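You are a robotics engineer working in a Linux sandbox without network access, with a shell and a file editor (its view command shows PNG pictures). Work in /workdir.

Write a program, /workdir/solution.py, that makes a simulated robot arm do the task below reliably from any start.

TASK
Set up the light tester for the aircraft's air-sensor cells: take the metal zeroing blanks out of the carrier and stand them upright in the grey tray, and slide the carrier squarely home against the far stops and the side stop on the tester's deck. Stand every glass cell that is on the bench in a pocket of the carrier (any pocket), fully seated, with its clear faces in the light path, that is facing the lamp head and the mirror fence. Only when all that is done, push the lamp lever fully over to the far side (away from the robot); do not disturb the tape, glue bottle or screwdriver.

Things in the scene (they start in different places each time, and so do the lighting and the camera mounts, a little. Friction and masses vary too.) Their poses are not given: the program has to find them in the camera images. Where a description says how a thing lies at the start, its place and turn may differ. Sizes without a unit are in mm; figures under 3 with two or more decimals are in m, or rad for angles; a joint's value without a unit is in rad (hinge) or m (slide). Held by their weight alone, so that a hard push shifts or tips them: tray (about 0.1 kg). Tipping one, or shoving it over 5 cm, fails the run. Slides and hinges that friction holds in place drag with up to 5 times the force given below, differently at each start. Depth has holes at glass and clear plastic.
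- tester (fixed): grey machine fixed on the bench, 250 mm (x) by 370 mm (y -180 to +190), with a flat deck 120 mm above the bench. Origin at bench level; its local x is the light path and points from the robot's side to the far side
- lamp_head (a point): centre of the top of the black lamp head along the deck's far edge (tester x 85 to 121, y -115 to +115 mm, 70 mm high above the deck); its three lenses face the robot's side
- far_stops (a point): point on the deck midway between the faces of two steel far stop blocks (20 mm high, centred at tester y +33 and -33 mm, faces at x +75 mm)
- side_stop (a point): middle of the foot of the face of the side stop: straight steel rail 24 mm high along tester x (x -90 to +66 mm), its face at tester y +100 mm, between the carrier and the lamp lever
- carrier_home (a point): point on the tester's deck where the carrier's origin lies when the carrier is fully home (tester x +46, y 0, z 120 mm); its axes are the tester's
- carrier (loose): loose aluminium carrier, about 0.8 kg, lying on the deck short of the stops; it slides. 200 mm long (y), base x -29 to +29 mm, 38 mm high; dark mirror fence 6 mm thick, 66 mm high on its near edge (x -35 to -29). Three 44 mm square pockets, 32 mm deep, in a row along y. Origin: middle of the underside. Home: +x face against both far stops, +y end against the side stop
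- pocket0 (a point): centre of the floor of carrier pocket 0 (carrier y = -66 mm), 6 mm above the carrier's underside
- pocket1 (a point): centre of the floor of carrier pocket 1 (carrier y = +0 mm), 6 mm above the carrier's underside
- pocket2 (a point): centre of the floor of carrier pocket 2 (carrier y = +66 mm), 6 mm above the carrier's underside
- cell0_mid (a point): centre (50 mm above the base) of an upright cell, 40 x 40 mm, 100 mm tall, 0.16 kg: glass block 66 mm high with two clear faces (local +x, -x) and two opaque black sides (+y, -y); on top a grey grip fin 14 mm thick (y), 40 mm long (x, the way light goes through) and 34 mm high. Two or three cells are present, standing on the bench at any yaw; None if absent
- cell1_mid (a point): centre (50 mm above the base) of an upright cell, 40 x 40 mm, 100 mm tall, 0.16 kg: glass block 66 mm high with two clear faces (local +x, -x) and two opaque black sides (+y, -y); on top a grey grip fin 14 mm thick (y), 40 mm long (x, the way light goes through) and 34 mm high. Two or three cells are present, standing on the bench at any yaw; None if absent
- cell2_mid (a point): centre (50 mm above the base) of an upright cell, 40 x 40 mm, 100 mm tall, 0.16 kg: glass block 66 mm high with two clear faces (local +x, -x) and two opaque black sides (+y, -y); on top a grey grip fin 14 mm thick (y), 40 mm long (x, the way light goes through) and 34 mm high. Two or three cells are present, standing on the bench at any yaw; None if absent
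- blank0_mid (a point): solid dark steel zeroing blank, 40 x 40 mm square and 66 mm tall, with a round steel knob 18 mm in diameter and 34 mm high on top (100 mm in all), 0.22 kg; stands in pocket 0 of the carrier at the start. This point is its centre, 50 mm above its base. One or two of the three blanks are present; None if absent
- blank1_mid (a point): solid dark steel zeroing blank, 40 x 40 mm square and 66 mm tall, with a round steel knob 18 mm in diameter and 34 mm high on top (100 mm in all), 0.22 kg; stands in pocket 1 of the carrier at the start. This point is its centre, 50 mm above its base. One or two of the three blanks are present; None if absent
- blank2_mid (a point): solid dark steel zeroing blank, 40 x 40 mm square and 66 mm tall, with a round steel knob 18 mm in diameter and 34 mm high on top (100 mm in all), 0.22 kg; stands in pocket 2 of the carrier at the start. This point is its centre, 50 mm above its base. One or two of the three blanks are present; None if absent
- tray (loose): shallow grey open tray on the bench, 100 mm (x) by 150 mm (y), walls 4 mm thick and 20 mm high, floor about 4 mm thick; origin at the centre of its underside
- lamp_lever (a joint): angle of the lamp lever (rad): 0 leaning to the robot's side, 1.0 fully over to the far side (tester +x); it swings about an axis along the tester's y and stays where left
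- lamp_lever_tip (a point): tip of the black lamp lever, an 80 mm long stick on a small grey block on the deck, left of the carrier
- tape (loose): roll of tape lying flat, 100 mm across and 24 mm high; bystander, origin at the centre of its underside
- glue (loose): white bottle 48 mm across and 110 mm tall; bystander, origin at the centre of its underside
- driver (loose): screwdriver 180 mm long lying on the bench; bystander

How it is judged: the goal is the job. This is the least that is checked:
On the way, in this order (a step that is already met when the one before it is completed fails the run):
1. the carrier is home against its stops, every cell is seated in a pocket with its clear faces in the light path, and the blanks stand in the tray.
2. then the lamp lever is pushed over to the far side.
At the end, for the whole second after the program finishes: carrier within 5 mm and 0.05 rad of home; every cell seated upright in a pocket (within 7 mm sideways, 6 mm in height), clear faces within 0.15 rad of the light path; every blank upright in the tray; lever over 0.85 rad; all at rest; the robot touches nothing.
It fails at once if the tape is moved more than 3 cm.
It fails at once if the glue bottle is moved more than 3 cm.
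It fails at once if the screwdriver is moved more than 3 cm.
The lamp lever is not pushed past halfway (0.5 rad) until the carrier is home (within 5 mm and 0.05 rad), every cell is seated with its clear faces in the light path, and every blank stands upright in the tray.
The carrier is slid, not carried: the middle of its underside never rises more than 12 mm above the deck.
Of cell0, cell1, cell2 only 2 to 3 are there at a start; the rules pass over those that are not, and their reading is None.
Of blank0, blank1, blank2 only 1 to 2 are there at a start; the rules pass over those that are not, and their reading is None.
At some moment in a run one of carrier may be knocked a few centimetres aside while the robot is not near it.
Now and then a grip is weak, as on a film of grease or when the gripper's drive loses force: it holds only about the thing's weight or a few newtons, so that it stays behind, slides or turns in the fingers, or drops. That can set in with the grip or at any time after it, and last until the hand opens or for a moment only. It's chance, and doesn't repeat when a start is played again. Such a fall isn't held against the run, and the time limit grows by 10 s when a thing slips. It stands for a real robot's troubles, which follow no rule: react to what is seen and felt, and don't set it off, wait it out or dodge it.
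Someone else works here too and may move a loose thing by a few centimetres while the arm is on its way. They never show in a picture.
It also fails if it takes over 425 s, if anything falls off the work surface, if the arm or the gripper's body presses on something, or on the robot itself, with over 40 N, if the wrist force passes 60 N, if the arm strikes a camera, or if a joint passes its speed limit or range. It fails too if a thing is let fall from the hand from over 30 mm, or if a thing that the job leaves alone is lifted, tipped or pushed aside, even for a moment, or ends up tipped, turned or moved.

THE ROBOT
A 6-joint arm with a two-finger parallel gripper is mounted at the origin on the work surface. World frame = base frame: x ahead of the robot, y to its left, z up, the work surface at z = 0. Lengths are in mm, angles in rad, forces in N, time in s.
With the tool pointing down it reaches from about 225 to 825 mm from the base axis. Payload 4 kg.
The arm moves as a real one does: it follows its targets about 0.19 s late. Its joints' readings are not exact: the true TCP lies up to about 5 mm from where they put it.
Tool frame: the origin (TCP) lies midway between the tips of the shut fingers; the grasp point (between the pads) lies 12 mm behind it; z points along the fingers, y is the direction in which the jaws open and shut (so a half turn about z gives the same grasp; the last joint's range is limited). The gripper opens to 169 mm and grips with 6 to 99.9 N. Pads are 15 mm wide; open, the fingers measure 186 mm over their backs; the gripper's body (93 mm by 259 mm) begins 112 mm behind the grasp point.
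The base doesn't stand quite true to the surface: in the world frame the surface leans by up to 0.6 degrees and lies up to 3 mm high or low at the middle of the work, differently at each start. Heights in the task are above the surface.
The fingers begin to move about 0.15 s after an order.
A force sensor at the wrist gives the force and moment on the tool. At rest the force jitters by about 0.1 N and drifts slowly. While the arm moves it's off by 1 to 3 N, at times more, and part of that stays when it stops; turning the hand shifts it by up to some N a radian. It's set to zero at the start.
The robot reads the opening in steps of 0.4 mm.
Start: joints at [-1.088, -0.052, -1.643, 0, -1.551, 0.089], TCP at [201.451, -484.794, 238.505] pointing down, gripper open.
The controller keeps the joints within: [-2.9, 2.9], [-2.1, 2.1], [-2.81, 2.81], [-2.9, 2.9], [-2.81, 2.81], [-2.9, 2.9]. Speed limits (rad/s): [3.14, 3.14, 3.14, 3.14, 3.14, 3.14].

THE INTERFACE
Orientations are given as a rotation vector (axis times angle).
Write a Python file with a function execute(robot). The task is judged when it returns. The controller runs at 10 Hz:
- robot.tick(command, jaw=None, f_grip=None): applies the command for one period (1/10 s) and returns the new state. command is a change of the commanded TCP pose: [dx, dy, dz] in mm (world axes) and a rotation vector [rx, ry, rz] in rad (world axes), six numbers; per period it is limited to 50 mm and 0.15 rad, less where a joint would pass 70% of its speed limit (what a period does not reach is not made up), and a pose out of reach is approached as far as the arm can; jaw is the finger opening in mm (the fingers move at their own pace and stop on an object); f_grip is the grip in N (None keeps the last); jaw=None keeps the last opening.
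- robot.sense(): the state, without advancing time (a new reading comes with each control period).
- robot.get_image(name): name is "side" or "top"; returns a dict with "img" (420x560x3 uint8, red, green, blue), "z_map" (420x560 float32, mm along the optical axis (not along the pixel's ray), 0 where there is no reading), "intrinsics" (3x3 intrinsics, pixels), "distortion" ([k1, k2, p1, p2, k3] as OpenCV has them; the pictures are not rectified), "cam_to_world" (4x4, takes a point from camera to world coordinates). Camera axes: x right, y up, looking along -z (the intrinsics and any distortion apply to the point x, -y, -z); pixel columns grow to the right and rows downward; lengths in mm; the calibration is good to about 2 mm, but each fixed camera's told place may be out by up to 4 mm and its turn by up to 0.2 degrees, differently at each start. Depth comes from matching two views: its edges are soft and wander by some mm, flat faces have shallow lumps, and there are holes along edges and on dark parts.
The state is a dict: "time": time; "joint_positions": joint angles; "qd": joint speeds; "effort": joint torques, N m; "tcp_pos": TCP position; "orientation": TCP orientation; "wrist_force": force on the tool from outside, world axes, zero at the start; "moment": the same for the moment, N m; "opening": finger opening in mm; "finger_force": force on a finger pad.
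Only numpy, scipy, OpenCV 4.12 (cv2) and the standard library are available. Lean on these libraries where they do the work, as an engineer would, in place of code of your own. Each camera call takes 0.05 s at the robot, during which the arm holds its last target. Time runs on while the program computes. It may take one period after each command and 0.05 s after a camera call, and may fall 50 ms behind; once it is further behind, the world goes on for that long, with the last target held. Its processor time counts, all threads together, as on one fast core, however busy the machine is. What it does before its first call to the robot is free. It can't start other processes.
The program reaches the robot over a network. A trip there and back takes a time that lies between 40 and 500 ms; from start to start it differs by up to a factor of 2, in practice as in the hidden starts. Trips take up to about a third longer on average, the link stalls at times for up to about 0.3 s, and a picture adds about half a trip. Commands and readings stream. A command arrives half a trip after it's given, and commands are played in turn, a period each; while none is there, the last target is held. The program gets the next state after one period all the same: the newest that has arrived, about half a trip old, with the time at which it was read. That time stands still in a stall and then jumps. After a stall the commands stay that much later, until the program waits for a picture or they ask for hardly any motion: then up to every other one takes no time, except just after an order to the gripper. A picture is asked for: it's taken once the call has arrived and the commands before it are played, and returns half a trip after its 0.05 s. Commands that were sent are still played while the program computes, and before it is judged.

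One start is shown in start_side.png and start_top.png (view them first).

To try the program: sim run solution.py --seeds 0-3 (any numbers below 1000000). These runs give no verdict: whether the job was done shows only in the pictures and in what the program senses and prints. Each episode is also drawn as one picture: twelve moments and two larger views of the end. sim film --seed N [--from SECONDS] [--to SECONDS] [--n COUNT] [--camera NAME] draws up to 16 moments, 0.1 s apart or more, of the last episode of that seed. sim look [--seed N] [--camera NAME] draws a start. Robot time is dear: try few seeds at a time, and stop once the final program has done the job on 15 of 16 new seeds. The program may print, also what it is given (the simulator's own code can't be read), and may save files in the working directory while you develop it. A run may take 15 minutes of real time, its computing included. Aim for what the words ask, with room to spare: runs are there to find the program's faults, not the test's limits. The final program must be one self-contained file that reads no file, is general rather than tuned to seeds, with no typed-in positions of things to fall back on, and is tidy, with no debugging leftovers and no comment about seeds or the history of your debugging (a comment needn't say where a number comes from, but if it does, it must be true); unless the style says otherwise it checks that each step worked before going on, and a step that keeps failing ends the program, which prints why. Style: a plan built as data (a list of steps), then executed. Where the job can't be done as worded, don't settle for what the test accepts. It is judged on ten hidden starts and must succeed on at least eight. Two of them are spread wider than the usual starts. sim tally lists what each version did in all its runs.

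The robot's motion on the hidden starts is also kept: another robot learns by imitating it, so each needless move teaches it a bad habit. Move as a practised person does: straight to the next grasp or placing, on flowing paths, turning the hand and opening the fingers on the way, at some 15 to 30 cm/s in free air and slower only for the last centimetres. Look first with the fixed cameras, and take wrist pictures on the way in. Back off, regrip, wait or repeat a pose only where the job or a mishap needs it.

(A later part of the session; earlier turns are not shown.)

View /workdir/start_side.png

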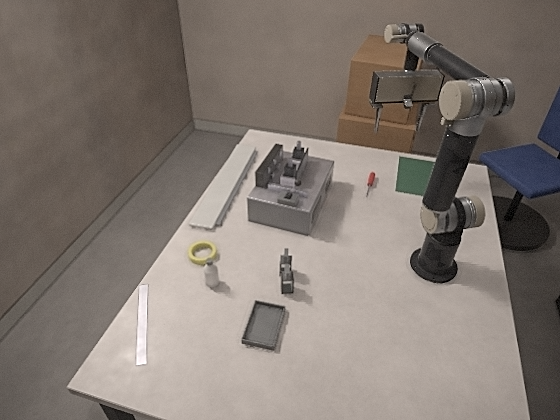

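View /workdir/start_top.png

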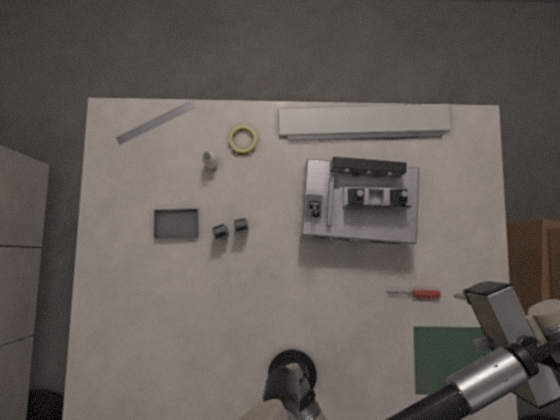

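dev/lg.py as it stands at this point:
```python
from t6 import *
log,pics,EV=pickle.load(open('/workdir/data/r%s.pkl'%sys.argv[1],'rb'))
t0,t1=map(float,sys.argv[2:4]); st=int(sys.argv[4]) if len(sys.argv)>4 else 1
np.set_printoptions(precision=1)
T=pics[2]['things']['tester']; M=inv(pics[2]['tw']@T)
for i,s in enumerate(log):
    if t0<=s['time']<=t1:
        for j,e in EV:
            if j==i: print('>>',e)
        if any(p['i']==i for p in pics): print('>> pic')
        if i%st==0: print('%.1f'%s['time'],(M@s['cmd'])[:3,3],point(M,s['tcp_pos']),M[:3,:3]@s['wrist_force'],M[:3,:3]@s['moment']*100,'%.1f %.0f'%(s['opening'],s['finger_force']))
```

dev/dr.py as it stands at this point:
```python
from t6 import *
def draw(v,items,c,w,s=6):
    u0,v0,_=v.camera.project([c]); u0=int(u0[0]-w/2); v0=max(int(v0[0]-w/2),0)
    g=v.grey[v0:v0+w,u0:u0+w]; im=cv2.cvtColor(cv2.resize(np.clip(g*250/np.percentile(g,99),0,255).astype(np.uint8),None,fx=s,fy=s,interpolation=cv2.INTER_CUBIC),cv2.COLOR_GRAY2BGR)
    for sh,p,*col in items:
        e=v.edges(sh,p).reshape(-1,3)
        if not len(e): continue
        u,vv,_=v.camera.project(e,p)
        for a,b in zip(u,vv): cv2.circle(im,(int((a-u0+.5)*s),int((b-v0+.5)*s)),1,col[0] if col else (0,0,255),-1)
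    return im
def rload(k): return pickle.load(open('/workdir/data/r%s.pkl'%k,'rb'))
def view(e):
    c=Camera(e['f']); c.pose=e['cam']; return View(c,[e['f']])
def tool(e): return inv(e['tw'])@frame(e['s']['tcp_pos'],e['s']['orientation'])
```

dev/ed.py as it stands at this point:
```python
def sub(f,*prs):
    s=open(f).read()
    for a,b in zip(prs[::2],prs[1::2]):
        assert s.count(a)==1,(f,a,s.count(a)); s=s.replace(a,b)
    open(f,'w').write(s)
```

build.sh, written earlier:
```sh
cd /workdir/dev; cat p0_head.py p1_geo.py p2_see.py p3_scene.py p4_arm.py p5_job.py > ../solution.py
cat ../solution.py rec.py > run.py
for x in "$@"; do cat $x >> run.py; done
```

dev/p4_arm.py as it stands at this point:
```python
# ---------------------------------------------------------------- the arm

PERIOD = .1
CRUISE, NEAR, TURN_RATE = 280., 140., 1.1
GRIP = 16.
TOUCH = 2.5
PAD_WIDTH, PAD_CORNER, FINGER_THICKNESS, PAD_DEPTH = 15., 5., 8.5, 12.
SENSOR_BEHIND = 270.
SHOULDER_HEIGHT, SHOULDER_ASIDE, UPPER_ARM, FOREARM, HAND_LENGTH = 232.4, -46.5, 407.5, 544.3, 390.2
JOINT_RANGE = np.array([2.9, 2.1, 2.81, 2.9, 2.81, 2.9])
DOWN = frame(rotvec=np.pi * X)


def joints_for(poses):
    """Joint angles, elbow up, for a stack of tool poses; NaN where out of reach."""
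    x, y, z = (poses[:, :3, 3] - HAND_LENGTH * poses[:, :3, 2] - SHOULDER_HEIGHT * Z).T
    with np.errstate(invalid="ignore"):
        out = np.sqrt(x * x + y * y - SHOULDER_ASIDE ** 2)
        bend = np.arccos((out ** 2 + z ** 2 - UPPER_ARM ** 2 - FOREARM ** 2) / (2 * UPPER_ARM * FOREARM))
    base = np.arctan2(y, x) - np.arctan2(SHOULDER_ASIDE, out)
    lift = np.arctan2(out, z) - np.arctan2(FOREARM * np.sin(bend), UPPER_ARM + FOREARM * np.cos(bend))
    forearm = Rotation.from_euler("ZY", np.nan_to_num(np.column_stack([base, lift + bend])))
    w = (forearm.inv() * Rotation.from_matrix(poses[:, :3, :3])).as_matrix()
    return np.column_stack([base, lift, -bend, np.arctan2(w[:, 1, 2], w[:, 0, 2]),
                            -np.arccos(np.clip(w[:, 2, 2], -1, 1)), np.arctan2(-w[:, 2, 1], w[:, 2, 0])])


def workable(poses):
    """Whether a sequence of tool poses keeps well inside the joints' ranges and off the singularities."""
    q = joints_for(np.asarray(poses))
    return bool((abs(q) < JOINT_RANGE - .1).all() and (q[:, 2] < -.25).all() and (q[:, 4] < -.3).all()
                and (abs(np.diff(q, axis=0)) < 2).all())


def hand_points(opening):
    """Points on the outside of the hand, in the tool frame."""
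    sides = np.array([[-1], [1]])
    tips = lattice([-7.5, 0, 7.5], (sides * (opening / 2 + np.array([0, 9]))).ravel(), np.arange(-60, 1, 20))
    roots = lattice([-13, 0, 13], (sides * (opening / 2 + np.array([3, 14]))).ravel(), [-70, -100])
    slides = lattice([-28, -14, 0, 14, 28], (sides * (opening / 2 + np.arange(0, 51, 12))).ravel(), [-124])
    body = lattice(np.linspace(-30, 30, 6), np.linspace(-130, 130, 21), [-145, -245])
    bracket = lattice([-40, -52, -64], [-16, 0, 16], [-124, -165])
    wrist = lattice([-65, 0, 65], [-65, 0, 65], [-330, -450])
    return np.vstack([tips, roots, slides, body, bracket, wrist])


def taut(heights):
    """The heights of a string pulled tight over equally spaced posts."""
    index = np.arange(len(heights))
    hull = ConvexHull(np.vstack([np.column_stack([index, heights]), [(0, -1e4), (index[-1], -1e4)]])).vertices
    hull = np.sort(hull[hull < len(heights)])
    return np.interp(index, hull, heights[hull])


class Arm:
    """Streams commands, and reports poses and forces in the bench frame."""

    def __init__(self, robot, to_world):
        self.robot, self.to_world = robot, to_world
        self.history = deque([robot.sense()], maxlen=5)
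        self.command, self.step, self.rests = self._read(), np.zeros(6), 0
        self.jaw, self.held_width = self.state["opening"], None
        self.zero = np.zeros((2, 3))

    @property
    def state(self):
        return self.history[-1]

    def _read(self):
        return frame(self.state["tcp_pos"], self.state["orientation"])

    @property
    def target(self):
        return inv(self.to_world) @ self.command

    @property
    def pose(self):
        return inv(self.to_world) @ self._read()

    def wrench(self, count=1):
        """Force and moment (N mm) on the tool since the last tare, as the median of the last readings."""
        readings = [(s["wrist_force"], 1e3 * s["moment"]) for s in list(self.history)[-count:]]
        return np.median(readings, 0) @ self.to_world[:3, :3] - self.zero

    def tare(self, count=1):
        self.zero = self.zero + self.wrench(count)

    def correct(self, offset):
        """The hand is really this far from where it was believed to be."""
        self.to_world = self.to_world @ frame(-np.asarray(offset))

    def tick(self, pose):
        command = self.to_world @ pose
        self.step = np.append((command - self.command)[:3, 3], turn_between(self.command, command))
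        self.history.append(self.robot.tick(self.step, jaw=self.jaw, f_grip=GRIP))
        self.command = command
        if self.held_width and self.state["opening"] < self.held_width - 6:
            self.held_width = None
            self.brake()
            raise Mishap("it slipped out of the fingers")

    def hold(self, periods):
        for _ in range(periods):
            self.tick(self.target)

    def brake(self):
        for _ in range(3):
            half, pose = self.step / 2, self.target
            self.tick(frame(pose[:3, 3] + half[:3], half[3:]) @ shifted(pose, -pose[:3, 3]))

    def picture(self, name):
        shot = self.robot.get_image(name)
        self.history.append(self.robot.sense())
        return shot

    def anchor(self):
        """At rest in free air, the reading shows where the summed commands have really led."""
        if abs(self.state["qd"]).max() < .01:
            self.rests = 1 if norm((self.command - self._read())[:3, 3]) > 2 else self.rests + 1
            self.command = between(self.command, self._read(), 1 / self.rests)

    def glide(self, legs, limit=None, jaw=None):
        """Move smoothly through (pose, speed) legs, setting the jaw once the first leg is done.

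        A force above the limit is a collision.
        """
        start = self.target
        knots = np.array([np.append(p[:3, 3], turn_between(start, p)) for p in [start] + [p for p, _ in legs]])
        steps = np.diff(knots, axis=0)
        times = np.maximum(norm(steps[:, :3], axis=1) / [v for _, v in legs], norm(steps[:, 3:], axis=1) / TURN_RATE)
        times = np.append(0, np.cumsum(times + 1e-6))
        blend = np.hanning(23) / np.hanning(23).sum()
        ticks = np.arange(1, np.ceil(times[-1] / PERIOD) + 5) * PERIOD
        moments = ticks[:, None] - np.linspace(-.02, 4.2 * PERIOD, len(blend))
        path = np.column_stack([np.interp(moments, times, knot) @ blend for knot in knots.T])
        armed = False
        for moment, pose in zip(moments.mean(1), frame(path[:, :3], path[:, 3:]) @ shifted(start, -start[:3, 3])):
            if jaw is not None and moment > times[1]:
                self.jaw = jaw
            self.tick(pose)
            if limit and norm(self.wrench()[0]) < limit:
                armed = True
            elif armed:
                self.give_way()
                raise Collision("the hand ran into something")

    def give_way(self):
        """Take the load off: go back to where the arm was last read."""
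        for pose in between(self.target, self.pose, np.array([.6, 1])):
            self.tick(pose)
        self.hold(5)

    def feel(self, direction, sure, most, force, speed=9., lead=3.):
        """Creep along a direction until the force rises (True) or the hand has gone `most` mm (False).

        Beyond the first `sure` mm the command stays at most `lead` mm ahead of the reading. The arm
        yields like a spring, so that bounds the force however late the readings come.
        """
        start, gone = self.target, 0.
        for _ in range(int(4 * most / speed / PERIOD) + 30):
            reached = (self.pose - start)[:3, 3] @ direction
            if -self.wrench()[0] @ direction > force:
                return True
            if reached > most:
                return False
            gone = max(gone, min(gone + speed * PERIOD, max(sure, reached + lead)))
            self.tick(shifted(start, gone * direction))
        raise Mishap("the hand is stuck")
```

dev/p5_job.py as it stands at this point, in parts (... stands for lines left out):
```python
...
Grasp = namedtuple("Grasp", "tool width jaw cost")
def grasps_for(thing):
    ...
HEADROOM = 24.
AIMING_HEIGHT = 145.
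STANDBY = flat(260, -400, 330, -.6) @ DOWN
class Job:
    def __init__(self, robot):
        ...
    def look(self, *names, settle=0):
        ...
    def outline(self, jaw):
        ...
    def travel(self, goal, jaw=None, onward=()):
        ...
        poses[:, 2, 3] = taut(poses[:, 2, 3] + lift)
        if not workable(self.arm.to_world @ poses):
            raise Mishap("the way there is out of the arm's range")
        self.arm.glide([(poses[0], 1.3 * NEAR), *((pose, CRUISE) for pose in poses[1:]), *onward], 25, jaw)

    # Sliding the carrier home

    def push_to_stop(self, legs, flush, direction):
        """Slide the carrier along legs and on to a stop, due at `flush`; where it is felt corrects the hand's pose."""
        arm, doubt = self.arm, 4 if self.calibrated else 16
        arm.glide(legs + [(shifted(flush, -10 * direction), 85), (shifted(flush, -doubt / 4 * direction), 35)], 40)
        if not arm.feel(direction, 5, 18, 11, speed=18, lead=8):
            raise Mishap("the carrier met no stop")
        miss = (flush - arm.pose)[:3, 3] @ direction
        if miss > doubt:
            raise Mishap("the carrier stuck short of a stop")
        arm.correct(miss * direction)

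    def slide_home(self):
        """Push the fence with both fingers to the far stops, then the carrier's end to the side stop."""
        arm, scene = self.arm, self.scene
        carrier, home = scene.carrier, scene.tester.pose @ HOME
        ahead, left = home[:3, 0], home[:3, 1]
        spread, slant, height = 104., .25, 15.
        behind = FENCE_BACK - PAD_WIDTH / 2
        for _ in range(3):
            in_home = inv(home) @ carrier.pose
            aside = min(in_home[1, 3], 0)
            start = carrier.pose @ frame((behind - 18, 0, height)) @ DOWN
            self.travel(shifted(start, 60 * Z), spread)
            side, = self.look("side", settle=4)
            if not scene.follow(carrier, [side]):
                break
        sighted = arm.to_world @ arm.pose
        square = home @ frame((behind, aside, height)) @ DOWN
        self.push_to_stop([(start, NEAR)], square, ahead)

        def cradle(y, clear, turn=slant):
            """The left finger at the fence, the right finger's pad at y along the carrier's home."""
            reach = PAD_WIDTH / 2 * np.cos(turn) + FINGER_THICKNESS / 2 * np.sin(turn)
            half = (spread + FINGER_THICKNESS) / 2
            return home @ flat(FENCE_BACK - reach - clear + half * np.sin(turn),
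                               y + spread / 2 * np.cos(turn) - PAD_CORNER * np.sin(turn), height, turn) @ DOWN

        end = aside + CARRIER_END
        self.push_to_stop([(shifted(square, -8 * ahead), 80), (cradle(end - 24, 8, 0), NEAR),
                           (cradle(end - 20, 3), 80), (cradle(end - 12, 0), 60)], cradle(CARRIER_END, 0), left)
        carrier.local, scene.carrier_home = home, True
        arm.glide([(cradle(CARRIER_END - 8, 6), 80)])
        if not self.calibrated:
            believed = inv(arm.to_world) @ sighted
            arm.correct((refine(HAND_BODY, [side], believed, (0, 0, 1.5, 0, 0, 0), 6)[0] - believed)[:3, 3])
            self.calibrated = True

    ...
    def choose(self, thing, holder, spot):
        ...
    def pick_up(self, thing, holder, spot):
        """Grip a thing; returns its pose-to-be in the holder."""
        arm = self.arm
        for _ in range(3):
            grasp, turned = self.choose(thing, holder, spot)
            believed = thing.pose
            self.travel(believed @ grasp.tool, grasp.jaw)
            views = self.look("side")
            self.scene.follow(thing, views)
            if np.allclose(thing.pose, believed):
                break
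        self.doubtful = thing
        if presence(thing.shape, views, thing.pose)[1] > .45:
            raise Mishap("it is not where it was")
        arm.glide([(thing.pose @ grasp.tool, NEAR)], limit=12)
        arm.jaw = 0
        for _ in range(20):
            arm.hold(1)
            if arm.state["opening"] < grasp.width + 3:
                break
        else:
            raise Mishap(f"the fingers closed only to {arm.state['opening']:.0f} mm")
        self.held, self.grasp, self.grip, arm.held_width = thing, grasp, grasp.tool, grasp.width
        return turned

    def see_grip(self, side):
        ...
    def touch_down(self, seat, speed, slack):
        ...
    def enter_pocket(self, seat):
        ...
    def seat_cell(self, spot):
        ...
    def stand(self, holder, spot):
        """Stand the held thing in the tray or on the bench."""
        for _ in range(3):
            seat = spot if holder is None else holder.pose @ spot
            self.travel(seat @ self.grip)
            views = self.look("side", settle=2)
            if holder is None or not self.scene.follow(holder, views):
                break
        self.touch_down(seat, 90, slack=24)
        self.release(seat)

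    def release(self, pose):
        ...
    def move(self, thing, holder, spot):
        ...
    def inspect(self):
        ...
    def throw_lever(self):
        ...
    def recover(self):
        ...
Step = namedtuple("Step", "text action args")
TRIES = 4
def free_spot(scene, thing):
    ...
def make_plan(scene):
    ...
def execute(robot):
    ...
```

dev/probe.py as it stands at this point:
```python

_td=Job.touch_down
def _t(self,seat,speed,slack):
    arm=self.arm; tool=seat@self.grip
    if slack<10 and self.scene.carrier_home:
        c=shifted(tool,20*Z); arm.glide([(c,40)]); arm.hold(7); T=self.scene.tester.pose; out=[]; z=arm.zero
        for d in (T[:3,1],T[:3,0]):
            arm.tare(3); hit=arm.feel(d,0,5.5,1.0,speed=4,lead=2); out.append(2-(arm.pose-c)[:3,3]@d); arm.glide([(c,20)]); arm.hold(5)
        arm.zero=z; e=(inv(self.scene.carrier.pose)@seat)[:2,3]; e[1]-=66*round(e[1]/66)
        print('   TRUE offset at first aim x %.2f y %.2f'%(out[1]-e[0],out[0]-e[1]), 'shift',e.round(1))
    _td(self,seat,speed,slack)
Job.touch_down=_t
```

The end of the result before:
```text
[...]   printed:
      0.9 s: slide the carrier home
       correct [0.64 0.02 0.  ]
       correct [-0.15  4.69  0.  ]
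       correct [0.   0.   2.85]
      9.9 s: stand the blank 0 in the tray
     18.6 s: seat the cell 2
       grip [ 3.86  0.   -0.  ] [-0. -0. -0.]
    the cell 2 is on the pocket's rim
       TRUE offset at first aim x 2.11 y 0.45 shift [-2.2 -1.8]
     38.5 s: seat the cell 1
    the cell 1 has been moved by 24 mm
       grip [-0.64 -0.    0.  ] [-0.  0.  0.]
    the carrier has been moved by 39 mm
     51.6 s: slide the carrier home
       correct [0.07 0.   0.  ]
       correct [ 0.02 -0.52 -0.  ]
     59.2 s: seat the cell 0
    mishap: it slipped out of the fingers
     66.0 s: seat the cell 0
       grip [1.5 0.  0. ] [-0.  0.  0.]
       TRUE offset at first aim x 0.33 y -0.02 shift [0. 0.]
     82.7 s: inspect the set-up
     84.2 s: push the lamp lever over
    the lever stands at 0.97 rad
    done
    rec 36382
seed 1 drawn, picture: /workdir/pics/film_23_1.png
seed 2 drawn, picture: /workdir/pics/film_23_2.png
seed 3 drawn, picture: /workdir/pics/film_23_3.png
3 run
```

```bash
cd /workdir/dev; python3 lg.py 36173 7.8 10.2 1;python3 lg.py 36173 12.2 14 1; python3 lg.py 36173 17.2 19 1; python3 lg.py 36173 38.5 46 3
```

```text
7.8 [  8.9 -59.1 135. ] [  8.1 -86.8 135.1] [ 0.7 -4.  -1. ] [-85.6 -16.7  -7.2] 103.9 2
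8.0 [  8.9 -56.1 135. ] [  8.2 -76.6 135.3] [-0.4 -1.1 -0.1] [-44.2  -3.   -4.7] 103.9 1
8.1 [  8.9 -55.  135. ] [  7.8 -68.6 135.3] [-0.7 -0.7  0.3] [-49.3   8.9  -6.3] 103.9 1
8.2 [  8.9 -54.9 135. ] [  7.7 -62.8 135.3] [-0.4 -1.2  0.1] [-48.2   9.5  -6.4] 103.9 1
8.2 [  8.9 -54.9 135. ] [  7.6 -60.3 135.3] [-0.3 -2.9 -1.9] [-88.2  -1.1  -6.4] 103.9 2
8.3 [  8.9 -53.1 135. ] [  7.2 -60.2 135.1] [-0.2 -3.9 -2.2] [-118.6    3.8  -10.7] 104.2 3
8.4 [  8.9 -51.3 135. ] [  6.9 -60.  135.1] [-0.3 -5.7 -2.3] [-148.9    7.8  -13.6] 104.2 3
8.6 [  8.9 -49.9 135. ] [  6.8 -59.9 135.1] [-0.7 -8.3 -2.5] [-216.8   19.5  -21.7] 104.2 5
8.7 [  8.9 -49.9 135. ] [  6.4 -59.7 135.1] [ -1.2 -10.4  -2.9] [-264.7   33.1  -27.5] 104.2 6
8.8 [  8.9 -49.9 135. ] [  6.  -59.6 135. ] [ -1.8 -12.4  -3.5] [-312.4   45.8  -34.9] 104.2 7
>>    correct [1.39 8.59 0.  ]
8.8 [  8.9 -49.9 135. ] [  5.7 -59.5 135. ] [ -2.  -13.2  -3.4] [-332.6   51.5  -36.5] 104.2 7
8.9 [  8.9 -50.1 135. ] [  5.6 -59.4 135. ] [ -1.9 -13.4  -3.4] [-335.9   52.1  -36.9] 104.2 7
9.1 [  8.1 -52.3 135. ] [  5.6 -59.4 135. ] [ -1.8 -13.5  -3.4] [-336.    50.9  -37. ] 104.2 7
9.2 [  6.3 -57.6 135. ] [  5.6 -59.4 135. ] [ -1.8 -13.5  -3.4] [-336.    50.9  -36.5] 104.2 7
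9.2 [  4.3 -63.6 135. ] [  5.5 -59.4 135. ] [ -1.6 -12.6  -3.3] [-322.6   47.9  -35.2] 104.2 7
9.3 [  3.2 -66.9 135. ] [  5.3 -59.7 135. ] [-0.3 -5.6 -1.8] [-155.2   14.7  -16.1] 104.2 3
9.4 [  3.  -67.5 135. ] [  5.1 -59.8 135.2] [ 0.2 -2.2  0.3] [-81.5 -10.7  -4.1] 104.2 2
>>    correct [ 0.    0.   -0.85]
>>   9.4 s: stand the blank 0 in the tray
9.6 [  2.9 -67.6 135. ] [  4.1 -61.  135.3] [ 0.   0.8 -0.2] [-3.4 -0.3 -0.7] 103.9 0
9.7 [  2.9 -67.6 135.6] [  2.4 -62.7 135.1] [0.2 0.5 0.2] [-4.1 -1.6 -1.2] 103.9 0
9.8 [  2.9 -67.6 140.9] [  2.1 -64.4 135. ] [-0.   0.7  0. ] [-3.1  0.2 -0.1] 103.9 0
9.8 [  2.9 -67.6 153.8] [  1.7 -66.2 135.2] [-0.3  0.9 -0.1] [-2.9  0.8 -0.1] 103.9 0
9.9 [  2.9 -67.6 171.4] [  1.4 -67.5 135.9] [-0.1  0.7 -1.2] [-3.2 -2.  -0.3] 103.9 0
10.1 [  2.9 -67.6 189.6] [  0.1 -68.  141.4] [-0.5  1.  -0.7] [-0.8  3.8 -0.4] 103.9 0
10.2 [  2.9 -67.6 207.8] [  0.6 -68.7 154. ] [-0.5  0.8 -1.1] [-1.9 -0.2 -0.1] 103.9 0
12.2 [ 38.3 -74.7 205.9] [ 36.9 -76.5 207.4] [ 0.2  0.6 -0.3] [-2.3  1.1  0.2] 48.1 0
12.3 [ 38.3 -74.7 205.9] [ 37.  -76.5 206.6] [-0.   0.7 -0. ] [-2.1  0.8 -0.9] 46.2 0
12.4 [ 38.3 -74.7 205.9] [ 37.1 -76.6 206.3] [0.1 0.6 0. ] [-1.2  0.3  0.2] 26.4 0
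12.5 [ 38.3 -74.7 205.9] [ 37.  -76.5 206.2] [-0.6  0.7 -0.1] [-2.7  4.4 -0.8] 17.6 16
12.6 [ 38.3 -74.7 205.9] [ 37.1 -76.5 206.2] [0.  0.7 0.4] [-1.5 -1.6  0.2] 17.6 16
12.7 [ 38.3 -74.7 206.5] [ 37.  -76.5 206.1] [0.1 0.8 0.3] [ 2.7 -4.1 -0.2] 17.6 8
12.8 [ 38.3 -74.7 211.8] [ 37.  -76.5 206.1] [0.3 0.9 0.2] [ 1.9 -3.1 -0.7] 17.6 7
12.9 [ 38.3 -74.7 224.7] [ 37.  -76.5 206.1] [0.  0.7 0.4] [ 1.1 -4.   0.4] 17.6 7
13.0 [ 38.3 -74.7 242.3] [ 37.  -76.5 206.3] [ 0.1  0.6 -1.9] [-3.6 -1.8  0.1] 17.6 7
13.1 [ 38.3 -74.7 260.5] [ 36.5 -76.3 211.9] [ 0.1  0.6 -1.5] [-8.3  0.7 -0.8] 17.6 7
13.2 [ 37.5 -73.3 277.9] [ 36.5 -76.2 224. ] [-0.   0.7 -1.7] [-8.4  1.  -0.3] 17.2 7
13.3 [ 32.7 -64.8 291.7] [ 36.7 -76.1 240.4] [-0.   0.5 -1. ] [-3.2  0.2 -0.5] 2.6 0
13.4 [ 22.1 -46.5 300.2] [ 36.9 -76.  257.8] [-0.   0.8 -0. ] [-2.9 -1.2  0.1] 0.4 0
13.5 [ 16.8 -37.4 304.5] [ 35.6 -74.9 273.8] [0.6 0.7 0.2] [ -4.7 -10.1  -0.9] 0.4 0
13.6 [ 14.2 -32.9 306.7] [ 30.  -65.7 287.9] [ 0.5 -0.2  0.4] [-4.7 -1.  -0.5] 0.4 0
>> mishap: it slipped out of the fingers
13.7 [ 12.9 -30.6 307.8] [ 23.8 -52.2 299.4] [-0.1 -0.5  0.3] [-2.7 -0.8  0. ] 0.4 0
13.8 [ 12.9 -30.6 307.8] [ 18.  -40.7 304.7] [-0.4  0.4  0.4] [1.8 5.6 0.2] 0.4 0
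13.9 [ 12.9 -30.6 307.8] [ 14.5 -35.3 306.9] [-0.2  1.4  0.2] [ 3.3  3.2 -0.1] 0.4 0
17.2 [ 38.3 -74.7 205.9] [ 38.4 -74.6 215.1] [-0.5  0.6 -0.9] [-2.2  0.6 -1.2] 48.1 0
17.3 [ 38.3 -74.7 205.9] [ 38.2 -74.7 209.4] [-0.2  0.8 -0.3] [-1.2 -0.3 -0.3] 48.1 0
17.4 [ 38.3 -74.7 205.9] [ 38.3 -74.7 207.2] [-0.3  0.8 -0.1] [-2.1  0.4 -0.2] 48.1 0
17.5 [ 38.3 -74.7 205.9] [ 38.4 -74.8 206.4] [ 0.   0.7 -0.2] [-1.3 -0.1 -0.9] 46.2 0
17.6 [ 38.3 -74.7 205.9] [ 38.5 -74.8 206.1] [0.  0.7 0.1] [-0.8  0.6 -0.1] 26.4 0
17.7 [ 38.3 -74.7 205.9] [ 38.5 -74.8 206. ] [-0.1  0.7 -0.5] [-0.9  1.4 -0.5] 17.6 16
17.8 [ 38.3 -74.7 205.9] [ 38.5 -74.9 206. ] [ 0.   0.5 -0.1] [-4.4 -1.5 -0.3] 17.6 16
17.9 [ 38.3 -74.7 206.5] [ 38.5 -74.9 206. ] [-0.2  0.5  0.5] [-6.7 -1.6 -0.9] 17.6 16
18.0 [ 38.3 -74.7 211.8] [ 38.5 -74.9 206. ] [-0.   0.4  0.7] [-7.3 -1.7 -0.3] 17.6 16
18.1 [ 38.3 -74.7 224.7] [ 38.5 -74.9 206. ] [-0.1  0.5  0.6] [-7.3 -2.3 -0.9] 17.6 16
18.2 [ 38.3 -74.7 242.3] [ 38.5 -74.8 206.1] [ 0.   0.6 -3.1] [-2.1 -3.1  0.1] 17.6 16
18.3 [ 38.3 -74.7 260.5] [ 37.6 -74.6 211.3] [-0.4  1.2 -3.2] [ 1.5 -5.2 -1.1] 17.6 16
18.4 [ 37.5 -73.3 277.9] [ 38.1 -74.6 223.5] [-0.   0.6 -3.2] [-1.8 -0.7 -0. ] 17.6 16
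18.5 [ 32.7 -64.8 291.7] [ 38.5 -74.7 239.9] [ 0.2  1.8 -3. ] [-3.3 -1.2  0.3] 17.6 16
18.6 [ 22.1 -46.5 300.2] [ 38.7 -74.6 257.3] [ 0.4  0.4 -1.9] [-4.6 -6.2  0. ] 17.6 16
18.7 [  8.7 -23.3 306.1] [ 36.2 -73.5 273.1] [ 1.2 -0.1 -1.2] [ -5.7 -11.5  -0.7] 17.6 16
18.8 [ -4.9   0.5 311.8] [ 30.7 -65.  287.3] [ 1.5 -0.5 -1.9] [-20.8  -8.3   0.3] 17.6 16
18.9 [-18.6  24.3 317.5] [ 22.5 -47.7 299.3] [ 0.8 -0.1 -1.8] [-10.9  -5.5  -0.2] 17.6 16
19.0 [-32.3  48.  323.2] [ 10.9 -26.1 307.2] [ 0.4  0.8 -3.2] [-5.4 -2.6 -0.7] 17.6 16
38.6 [ 44.8  57.3 243.6] [ 44.4  56.7 262.6] [-0.   1.  -2.3] [-4.2 -0.7 -1.1] 13.9 16
38.9 [ 44.8  57.3 240.9] [ 44.7  57.3 245. ] [ 0.   0.5 -1.7] [-2.2 -0.6  0.7] 13.9 16
39.2 [ 44.8  57.3 238.2] [ 44.8  57.4 240.8] [-0.3  0.6 -1.5] [-1.1 -1.1  0.1] 13.9 16
39.5 [ 44.8  57.3 236.4] [ 44.8  57.3 238.2] [-0.3  0.7 -1.5] [-2.  -0.4 -0.1] 13.9 16
39.8 [ 44.8  57.3 234.3] [ 44.8  57.3 237.1] [-1.1  1.   2.6] [11.4 23.1  0. ] 13.9 16
40.1 [ 44.8  57.3 234.3] [ 44.8  57.3 237. ] [-2.4  1.3  8.6] [23.8 61.8  0.9] 13.9 16
>> the cell 1 is on the pocket's rim
40.4 [ 44.8  57.3 235.6] [ 44.8  57.3 237. ] [-2.7  1.4  9.2] [24.  65.8  0.9] 13.9 16
40.7 [ 44.   56.5 241.8] [ 44.7  57.3 237. ] [-2.2  1.3  7.7] [21.4 49.5 -0.4] 13.9 16
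41.0 [ 42.7  55.1 241.9] [ 43.2  57.2 239.5] [-0.2  0.6 -1.4] [-1.1 -0.2  0.5] 13.9 16
41.3 [ 42.7  55.1 240.1] [ 42.7  55.4 240.7] [-0.   0.7 -1.5] [-1.9  0.3 -1. ] 13.9 16
41.6 [ 42.7  55.1 237.4] [ 43.1  54.9 241.5] [ 0.   0.7 -1.3] [-1.5 -2.9 -0.2] 13.9 16
41.9 [ 42.7  55.1 236.4] [ 42.8  54.9 237.8] [-0.2  0.8 -1.6] [-1.3 -0.1 -0.2] 13.9 16
42.2 [ 42.7  55.1 234.3] [ 42.9  54.9 237.1] [-0.4  1.2  3. ] [ 6.3  7.1 -1. ] 13.9 16
42.5 [ 42.7  55.1 234.3] [ 42.9  54.9 237. ] [-1.4  1.7  9.1] [15.1 36.  -0.9] 13.9 16
>> the cell 1 is on the pocket's rim
42.8 [ 42.7  55.1 235.6] [ 42.9  54.9 237. ] [-1.4  1.7  9.5] [15.9 39.5 -0.7] 13.9 16
43.1 [ 41.6  55.1 241.8] [ 42.8  54.9 237. ] [-0.7  1.6  8. ] [12.9 22.2  0.1] 13.9 16
43.4 [ 40.5  55.1 241.9] [ 40.9  55.2 238.7] [-0.   1.3 -1.8] [-1.9 -0.9  0.8] 13.9 16
43.7 [ 40.5  55.1 240.1] [ 39.9  55.3 240.8] [-0.1  0.9 -1.5] [-2.3 -0.4 -0.2] 13.9 16
44.0 [ 40.5  55.1 237.4] [ 40.9  55.1 241.3] [-0.3  0.7 -1.6] [-2.3 -0.6 -0. ] 13.9 16
44.3 [ 40.5  55.1 236.4] [ 40.7  55.1 237.9] [-0.1  0.8 -1.6] [-1.5  0.2 -0.2] 13.9 16
44.6 [ 40.5  55.1 234.5] [ 40.4  55.2 236.4] [-0.1  1.5 -1.3] [31.2 -0.2  1. ] 13.9 16
44.9 [ 40.5  55.1 233. ] [ 40.4  55.2 234.5] [-0.4  1.7 -1.2] [39.1 -0.7  1.3] 13.9 16
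45.2 [ 40.5  55.1 229.1] [ 40.4  55.2 233.1] [-0.5  1.9 -1.1] [42.2  0.5  1.7] 13.9 16
45.5 [ 40.5  55.1 225.9] [ 40.4  55.2 229.4] [-0.1  2.  -1.3] [51.5  0.2  2.4] 13.9 16
45.8 [ 40.5  55.1 225.9] [ 40.4  55.1 226.4] [-0.3  2.6 -1.1] [55.   2.2  2.4] 13.9 16
```

```bash
cd /workdir/dev; cat > hv2.py <<'E'
from dr import *
ims=[]
for k in sys.argv[1:]:
    log,pics,EV=rload(k)
    for n,e in enumerate(pics):
      if n>1 and e['name']=='side' and (e['held'] or 'x')[0]=='c':
        v=view(e); H=tool(e); B=H@inv(e['grip'])
        p,s=refine(CELL,[v],B,(1.5,0,1.5,0,0,0),(6,0,2,0,0,0),B@frame(40*Z)); q,s2=refine(CELL,[v],p,(1,0,1,0,.02,0),3,p@frame(40*Z))
        print(k,'%.1f'%e['s']['time'],(inv(B)@p)[:3,3],'%.1f'%s,(inv(B)@q)[:3,3],(inv(B)@q)[0,2].round(3),'%.1f'%s2)
        ims.append(draw(v,[(CELL,p),(TESTER,e['things']['tester'],(0,255,0))],H[:3,3]-[0,0,70],66,9))
while len(ims)%3: ims.append(ims[0]*0)
cv2.imwrite('../pics/a.png',np.vstack([np.hstack(ims[i:i+3]) for i in range(0,min(9,len(ims)),3)]))
E
python3 hv2.py 36579 36173 36382
```

View /workdir/pics/a.png

```text
36579 27.9 [ 2.36  0.   -0.  ] 129.3 [ 3.28 -0.   -0.29] -0.02 130.5
36579 52.9 [ 2.25  0.   -3.25] 125.1 [ 1.21  0.   -3.15] 0.019 126.0
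36579 75.3 [ 3.75  0.   -3.75] 103.3 [ 4.85 -0.   -3.9 ] -0.07 104.9
36173 37.4 [10.2   0.   -0.25] 120.2 [10.28  0.   -0.25] -0.002 120.5
36173 59.6 [0.49 0.   1.24] 126.3 [2.14 0.   3.4 ] -0.053 130.7
36382 25.0 [ 3.86  0.   -1.35] 154.6 [ 3.78  0.   -1.25] 0.002 154.7
36382 45.6 [ 0.65 -0.    3.15] 178.0 [ 0.57 -0.    3.32] 0.002 178.1
36382 71.9 [1.5  0.   2.44] 176.0 [0.8  0.   2.45] 0.02 177.9
```

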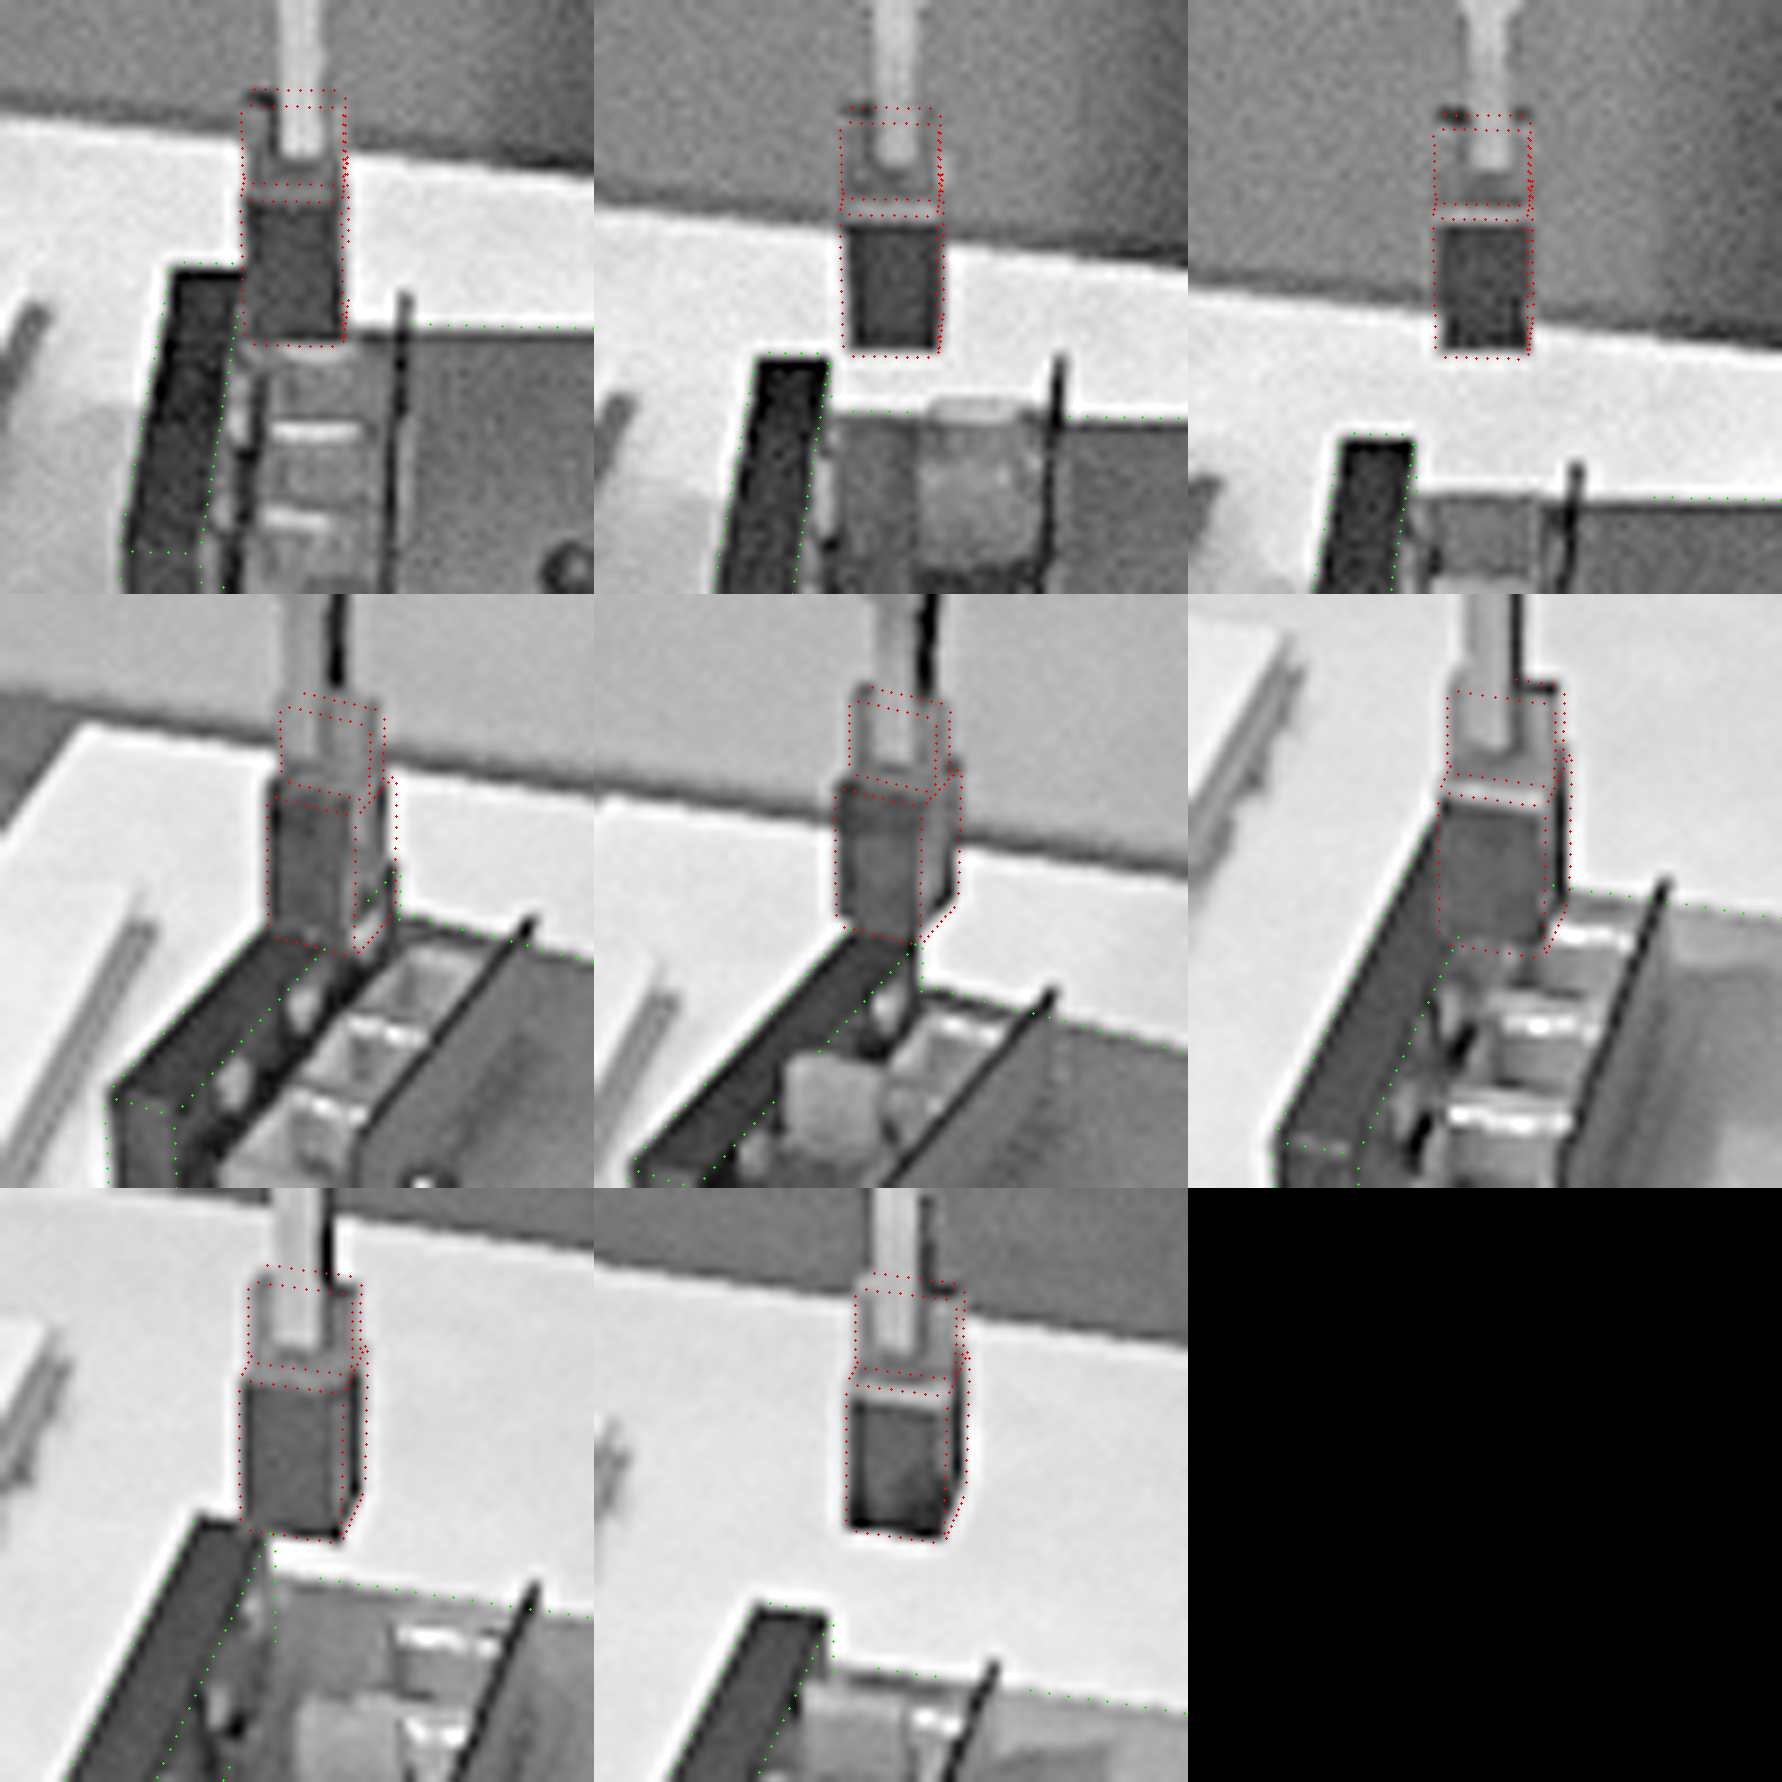

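```bash
cd /workdir/dev; python3 - <<'E'
from ed import sub
sub('p4_arm.py','GRIP = 16.','LIGHT_GRIP, FIRM_GRIP = 16., 40.','f_grip=GRIP','f_grip=self.squeeze','self.jaw, self.held_width = self.state["opening"], None','self.jaw, self.squeeze, self.held_width = self.state["opening"], LIGHT_GRIP, None',
'PAD_WIDTH, PAD_CORNER, FINGER_THICKNESS, PAD_DEPTH = 15., 5., 8.5, 12.','PAD_WIDTH, FINGER_THICKNESS, PAD_DEPTH, FINGER_GIVE = 15., 8.5, 12., .7')
s=open('p5_job.py').read()
a,b=s.index('    def push_to_stop'),s.index('    def slide_home')
s=s[:a]+'''    def push_to_stop(self, legs, flush, direction):
        """Slide the carrier along legs and on to a stop that is due at `flush`; returns how early it came."""
        arm = self.arm
        arm.glide(legs, limit=40)
        if not arm.feel(direction, 6, 18, 10, speed=20, lead=8):
            raise Mishap("the carrier met no stop")
        early = (flush - arm.pose)[:3, 3] @ direction
        if early > (4 if self.calibrated else 16):
            raise Mishap("the carrier stuck short of a stop")
        return early

'''+s[b:]
open('p5_job.py','w').write(s)
sub('p5_job.py','''"""Push the fence with both fingers to the far stops, then the carrier's end to the side stop."""''',
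'''"""Push the fence to the far stops and the carrier's end to the side stop, then seat it in the corner.

        Where the stops are felt corrects the hand's pose.
        """''',
'''        self.push_to_stop([(start, NEAR)], square, ahead)
''','''        legs = [(start, NEAR), (shifted(square, -9 * ahead), 90), (shifted(square, -2 * ahead), 35)]
        arm.correct(self.push_to_stop(legs, square, ahead) * ahead)
''','PAD_CORNER *','PAD_WIDTH / 2 *',
'''        self.push_to_stop([(shifted(square, -8 * ahead), 80), (cradle(end - 24, 8, 0), NEAR),
                           (cradle(end - 20, 3), 80), (cradle(end - 12, 0), 60)], cradle(CARRIER_END, 0), left)
        carrier.local, scene.carrier_home = home, True
        arm.glide([(cradle(CARRIER_END - 8, 6), 80)])
''','''        legs = [(shifted(square, -9 * ahead), 70), (cradle(end - 24, 9, 0), NEAR), (cradle(end - 20, 3), 80),
                (cradle(end - 14, 0), 60), (cradle(CARRIER_END - 10, 0), 85), (cradle(CARRIER_END - 4, 0), 35)]
        arm.correct(self.push_to_stop(legs, cradle(CARRIER_END + FINGER_GIVE, 0), left) * left)
        self.push_to_stop([(cradle(CARRIER_END - 1, 0), 60)], cradle(CARRIER_END, 0), ahead)
        carrier.local, scene.carrier_home = home, True
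        arm.glide([(cradle(CARRIER_END - 1, 4), 60), (cradle(CARRIER_END - 7, 8), 80)])
''',
'''        arm.jaw = 0
        for _ in range(20):''','''        arm.jaw, arm.squeeze = 0, FIRM_GRIP if holder is self.scene.carrier else LIGHT_GRIP
        for _ in range(20):''',
'''        """Stand the held thing in the tray or on the bench."""
''','''        """Stand the held thing in the tray or on the bench; a light grip yields if it hangs lower than thought."""
        self.arm.squeeze = LIGHT_GRIP
''')
E
sed -i 's/0,5.5,1.0,speed/0,5.5,1.6,speed/' probe.py; sh build.sh probe.py; cd ..; sim run dev/run.py --seeds 5-8 | grep -v correct
```

```text
seed 5: ran (69.66 s, 1.05 s of it while the program computed)
  peaks (forces smoothed over 0.04 s; joint_speed as a share of its limit): {'wrist_N': 25.29, 'joint_speed': 0.44}; upsets: ['carrier knocked at 22.8 s']
  printed:
      1.0 s: slide the carrier home
     11.0 s: stand the blank 0 in the tray
     19.2 s: seat the cell 0
       grip [4.5 0.  0. ] [ 0.  0. -0.]
       TRUE offset at first aim x 0.85 y 0.73 shift [0. 0.]
     35.9 s: stand the blank 1 in the tray
     44.2 s: seat the cell 1
       grip [-2.  0. -0.] [-0.  0. -0.]
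       TRUE offset at first aim x -0.16 y 0.08 shift [ 0. -0.]
     61.6 s: inspect the set-up
     63.0 s: push the lamp lever over
    the lever stands at 1.10 rad
    done
    rec 36363
seed 6: ran (99.14 s, 1.27 s of it while the program computed)
  peaks (forces smoothed over 0.04 s; joint_speed as a share of its limit): {'wrist_N': 20.06, 'joint_speed': 0.41}; upsets: ['carrier knocked at 14.9 s']
  printed:
      1.0 s: slide the carrier home
     10.9 s: stand the blank 0 in the tray
     20.3 s: seat the cell 1
    mishap: it slipped out of the fingers
     26.1 s: stand the blank 1 in the tray
     36.4 s: seat the cell 1
       grip [ 0.25 -0.    0.  ] [-0. -0.  0.]
       TRUE offset at first aim x -0.26 y 0.65 shift [0. 0.]
     53.4 s: seat the cell 2
       grip [-0.75  0.    0.  ] [-0. -0. -0.]
       TRUE offset at first aim x -0.63 y 0.14 shift [0. 0.]
     72.5 s: seat the cell 0
       grip [-0.2 -0.   0. ] [0. 0. 0.]
       TRUE offset at first aim x 0.31 y 0.75 shift [-0.  0.]
     91.0 s: inspect the set-up
    the tray has been moved by 9 mm
     92.4 s: push the lamp lever over
    the lever stands at 0.97 rad
    done
    rec 40113
seed 7: ran (149.62 s, 1.51 s of it while the program computed)
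  peaks (forces smoothed over 0.04 s; joint_speed as a share of its limit): {'wrist_N': 44.16, 'joint_speed': 0.34}; upsets: ['carrier knocked at 15.3 s']
  printed:
      1.0 s: slide the carrier home
     10.9 s: stand the blank 0 in the tray
     19.5 s: seat the cell 0
       grip [ 2.25 -0.    0.  ] [-0.  0. -0.]
    the carrier has been moved by 25 mm
    the cell 0 is on the pocket's rim
    the cell 0: it stopped 27 mm too high
    the cell 0 has shifted in the fingers
       grip [ 2.9  -0.    3.33] [ 0.    -0.065  0.   ]
    the carrier has been moved by 13 mm
    the cell 0 is on the pocket's rim
    the cell 0 is on the pocket's rim
    the cell 0 is on the pocket's rim
    the cell 0 is on the pocket's rim
    the cell 0 is on the pocket's rim
    the cell 0 is on the pocket's rim
    the cell 0 is on the pocket's rim
    the cell 0 is on the pocket's rim
    the cell 0 is on the pocket's rim
    the cell 0 is on the pocket's rim
    the cell 0: it would not go into the pocket
    mishap: it had to be stood on the bench
     68.6 s: slide the carrier home
     79.1 s: stand the blank 2 in the tray
     87.6 s: seat the cell 0
       grip [ 2.45 -0.    0.  ] [ 0. -0. -0.]
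       TRUE offset at first aim x -0.18 y 0.19 shift [ 0. -0.]
    104.9 s: seat the cell 2
       grip [-2.15 -0.    0.  ] [-0.  0. -0.]
       TRUE offset at first aim x -1.37 y 0.47 shift [0. 0.]
    122.9 s: seat the cell 1
       grip [0.6 0.  0. ] [-0.  0.  0.]
       TRUE offset at first aim x 0.00 y 0.49 shift [0. 0.]
    140.8 s: inspect the set-up
    142.3 s: push the lamp lever over
    the lever stands at 1.02 rad
    done
    rec 34544
seed 8: ran (53.33 s, 0.83 s of it while the program computed)
  peaks (forces smoothed over 0.04 s; joint_speed as a share of its limit): {'wrist_N': 26.56, 'joint_speed': 0.36}; upsets: ['cell0 was moved 16 mm at 23.8 s', 'carrier knocked at 27.4 s']
  printed:
      1.3 s: slide the carrier home
     12.8 s: stand the blank 1 in the tray
     21.8 s: seat the cell 1
       grip [ 2.1  0.  -0. ] [ 0. -0.  0.]
       TRUE offset at first aim x 0.45 y -0.81 shift [-0.  0.]
     40.9 s: stand the blank 2 in the tray
     49.5 s: seat the cell 0
    the cell 0 has been moved by 88 mm
    stopped: there is no room to take hold of the cell 0
    rec 39016
seed 5 drawn, picture: /workdir/pics/film_27_5.png
seed 6 drawn, picture: /workdir/pics/film_27_6.png
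seed 7 drawn, picture: /workdir/pics/film_27_7.png
seed 8 drawn, picture: /workdir/pics/film_27_8.png
4 run
```

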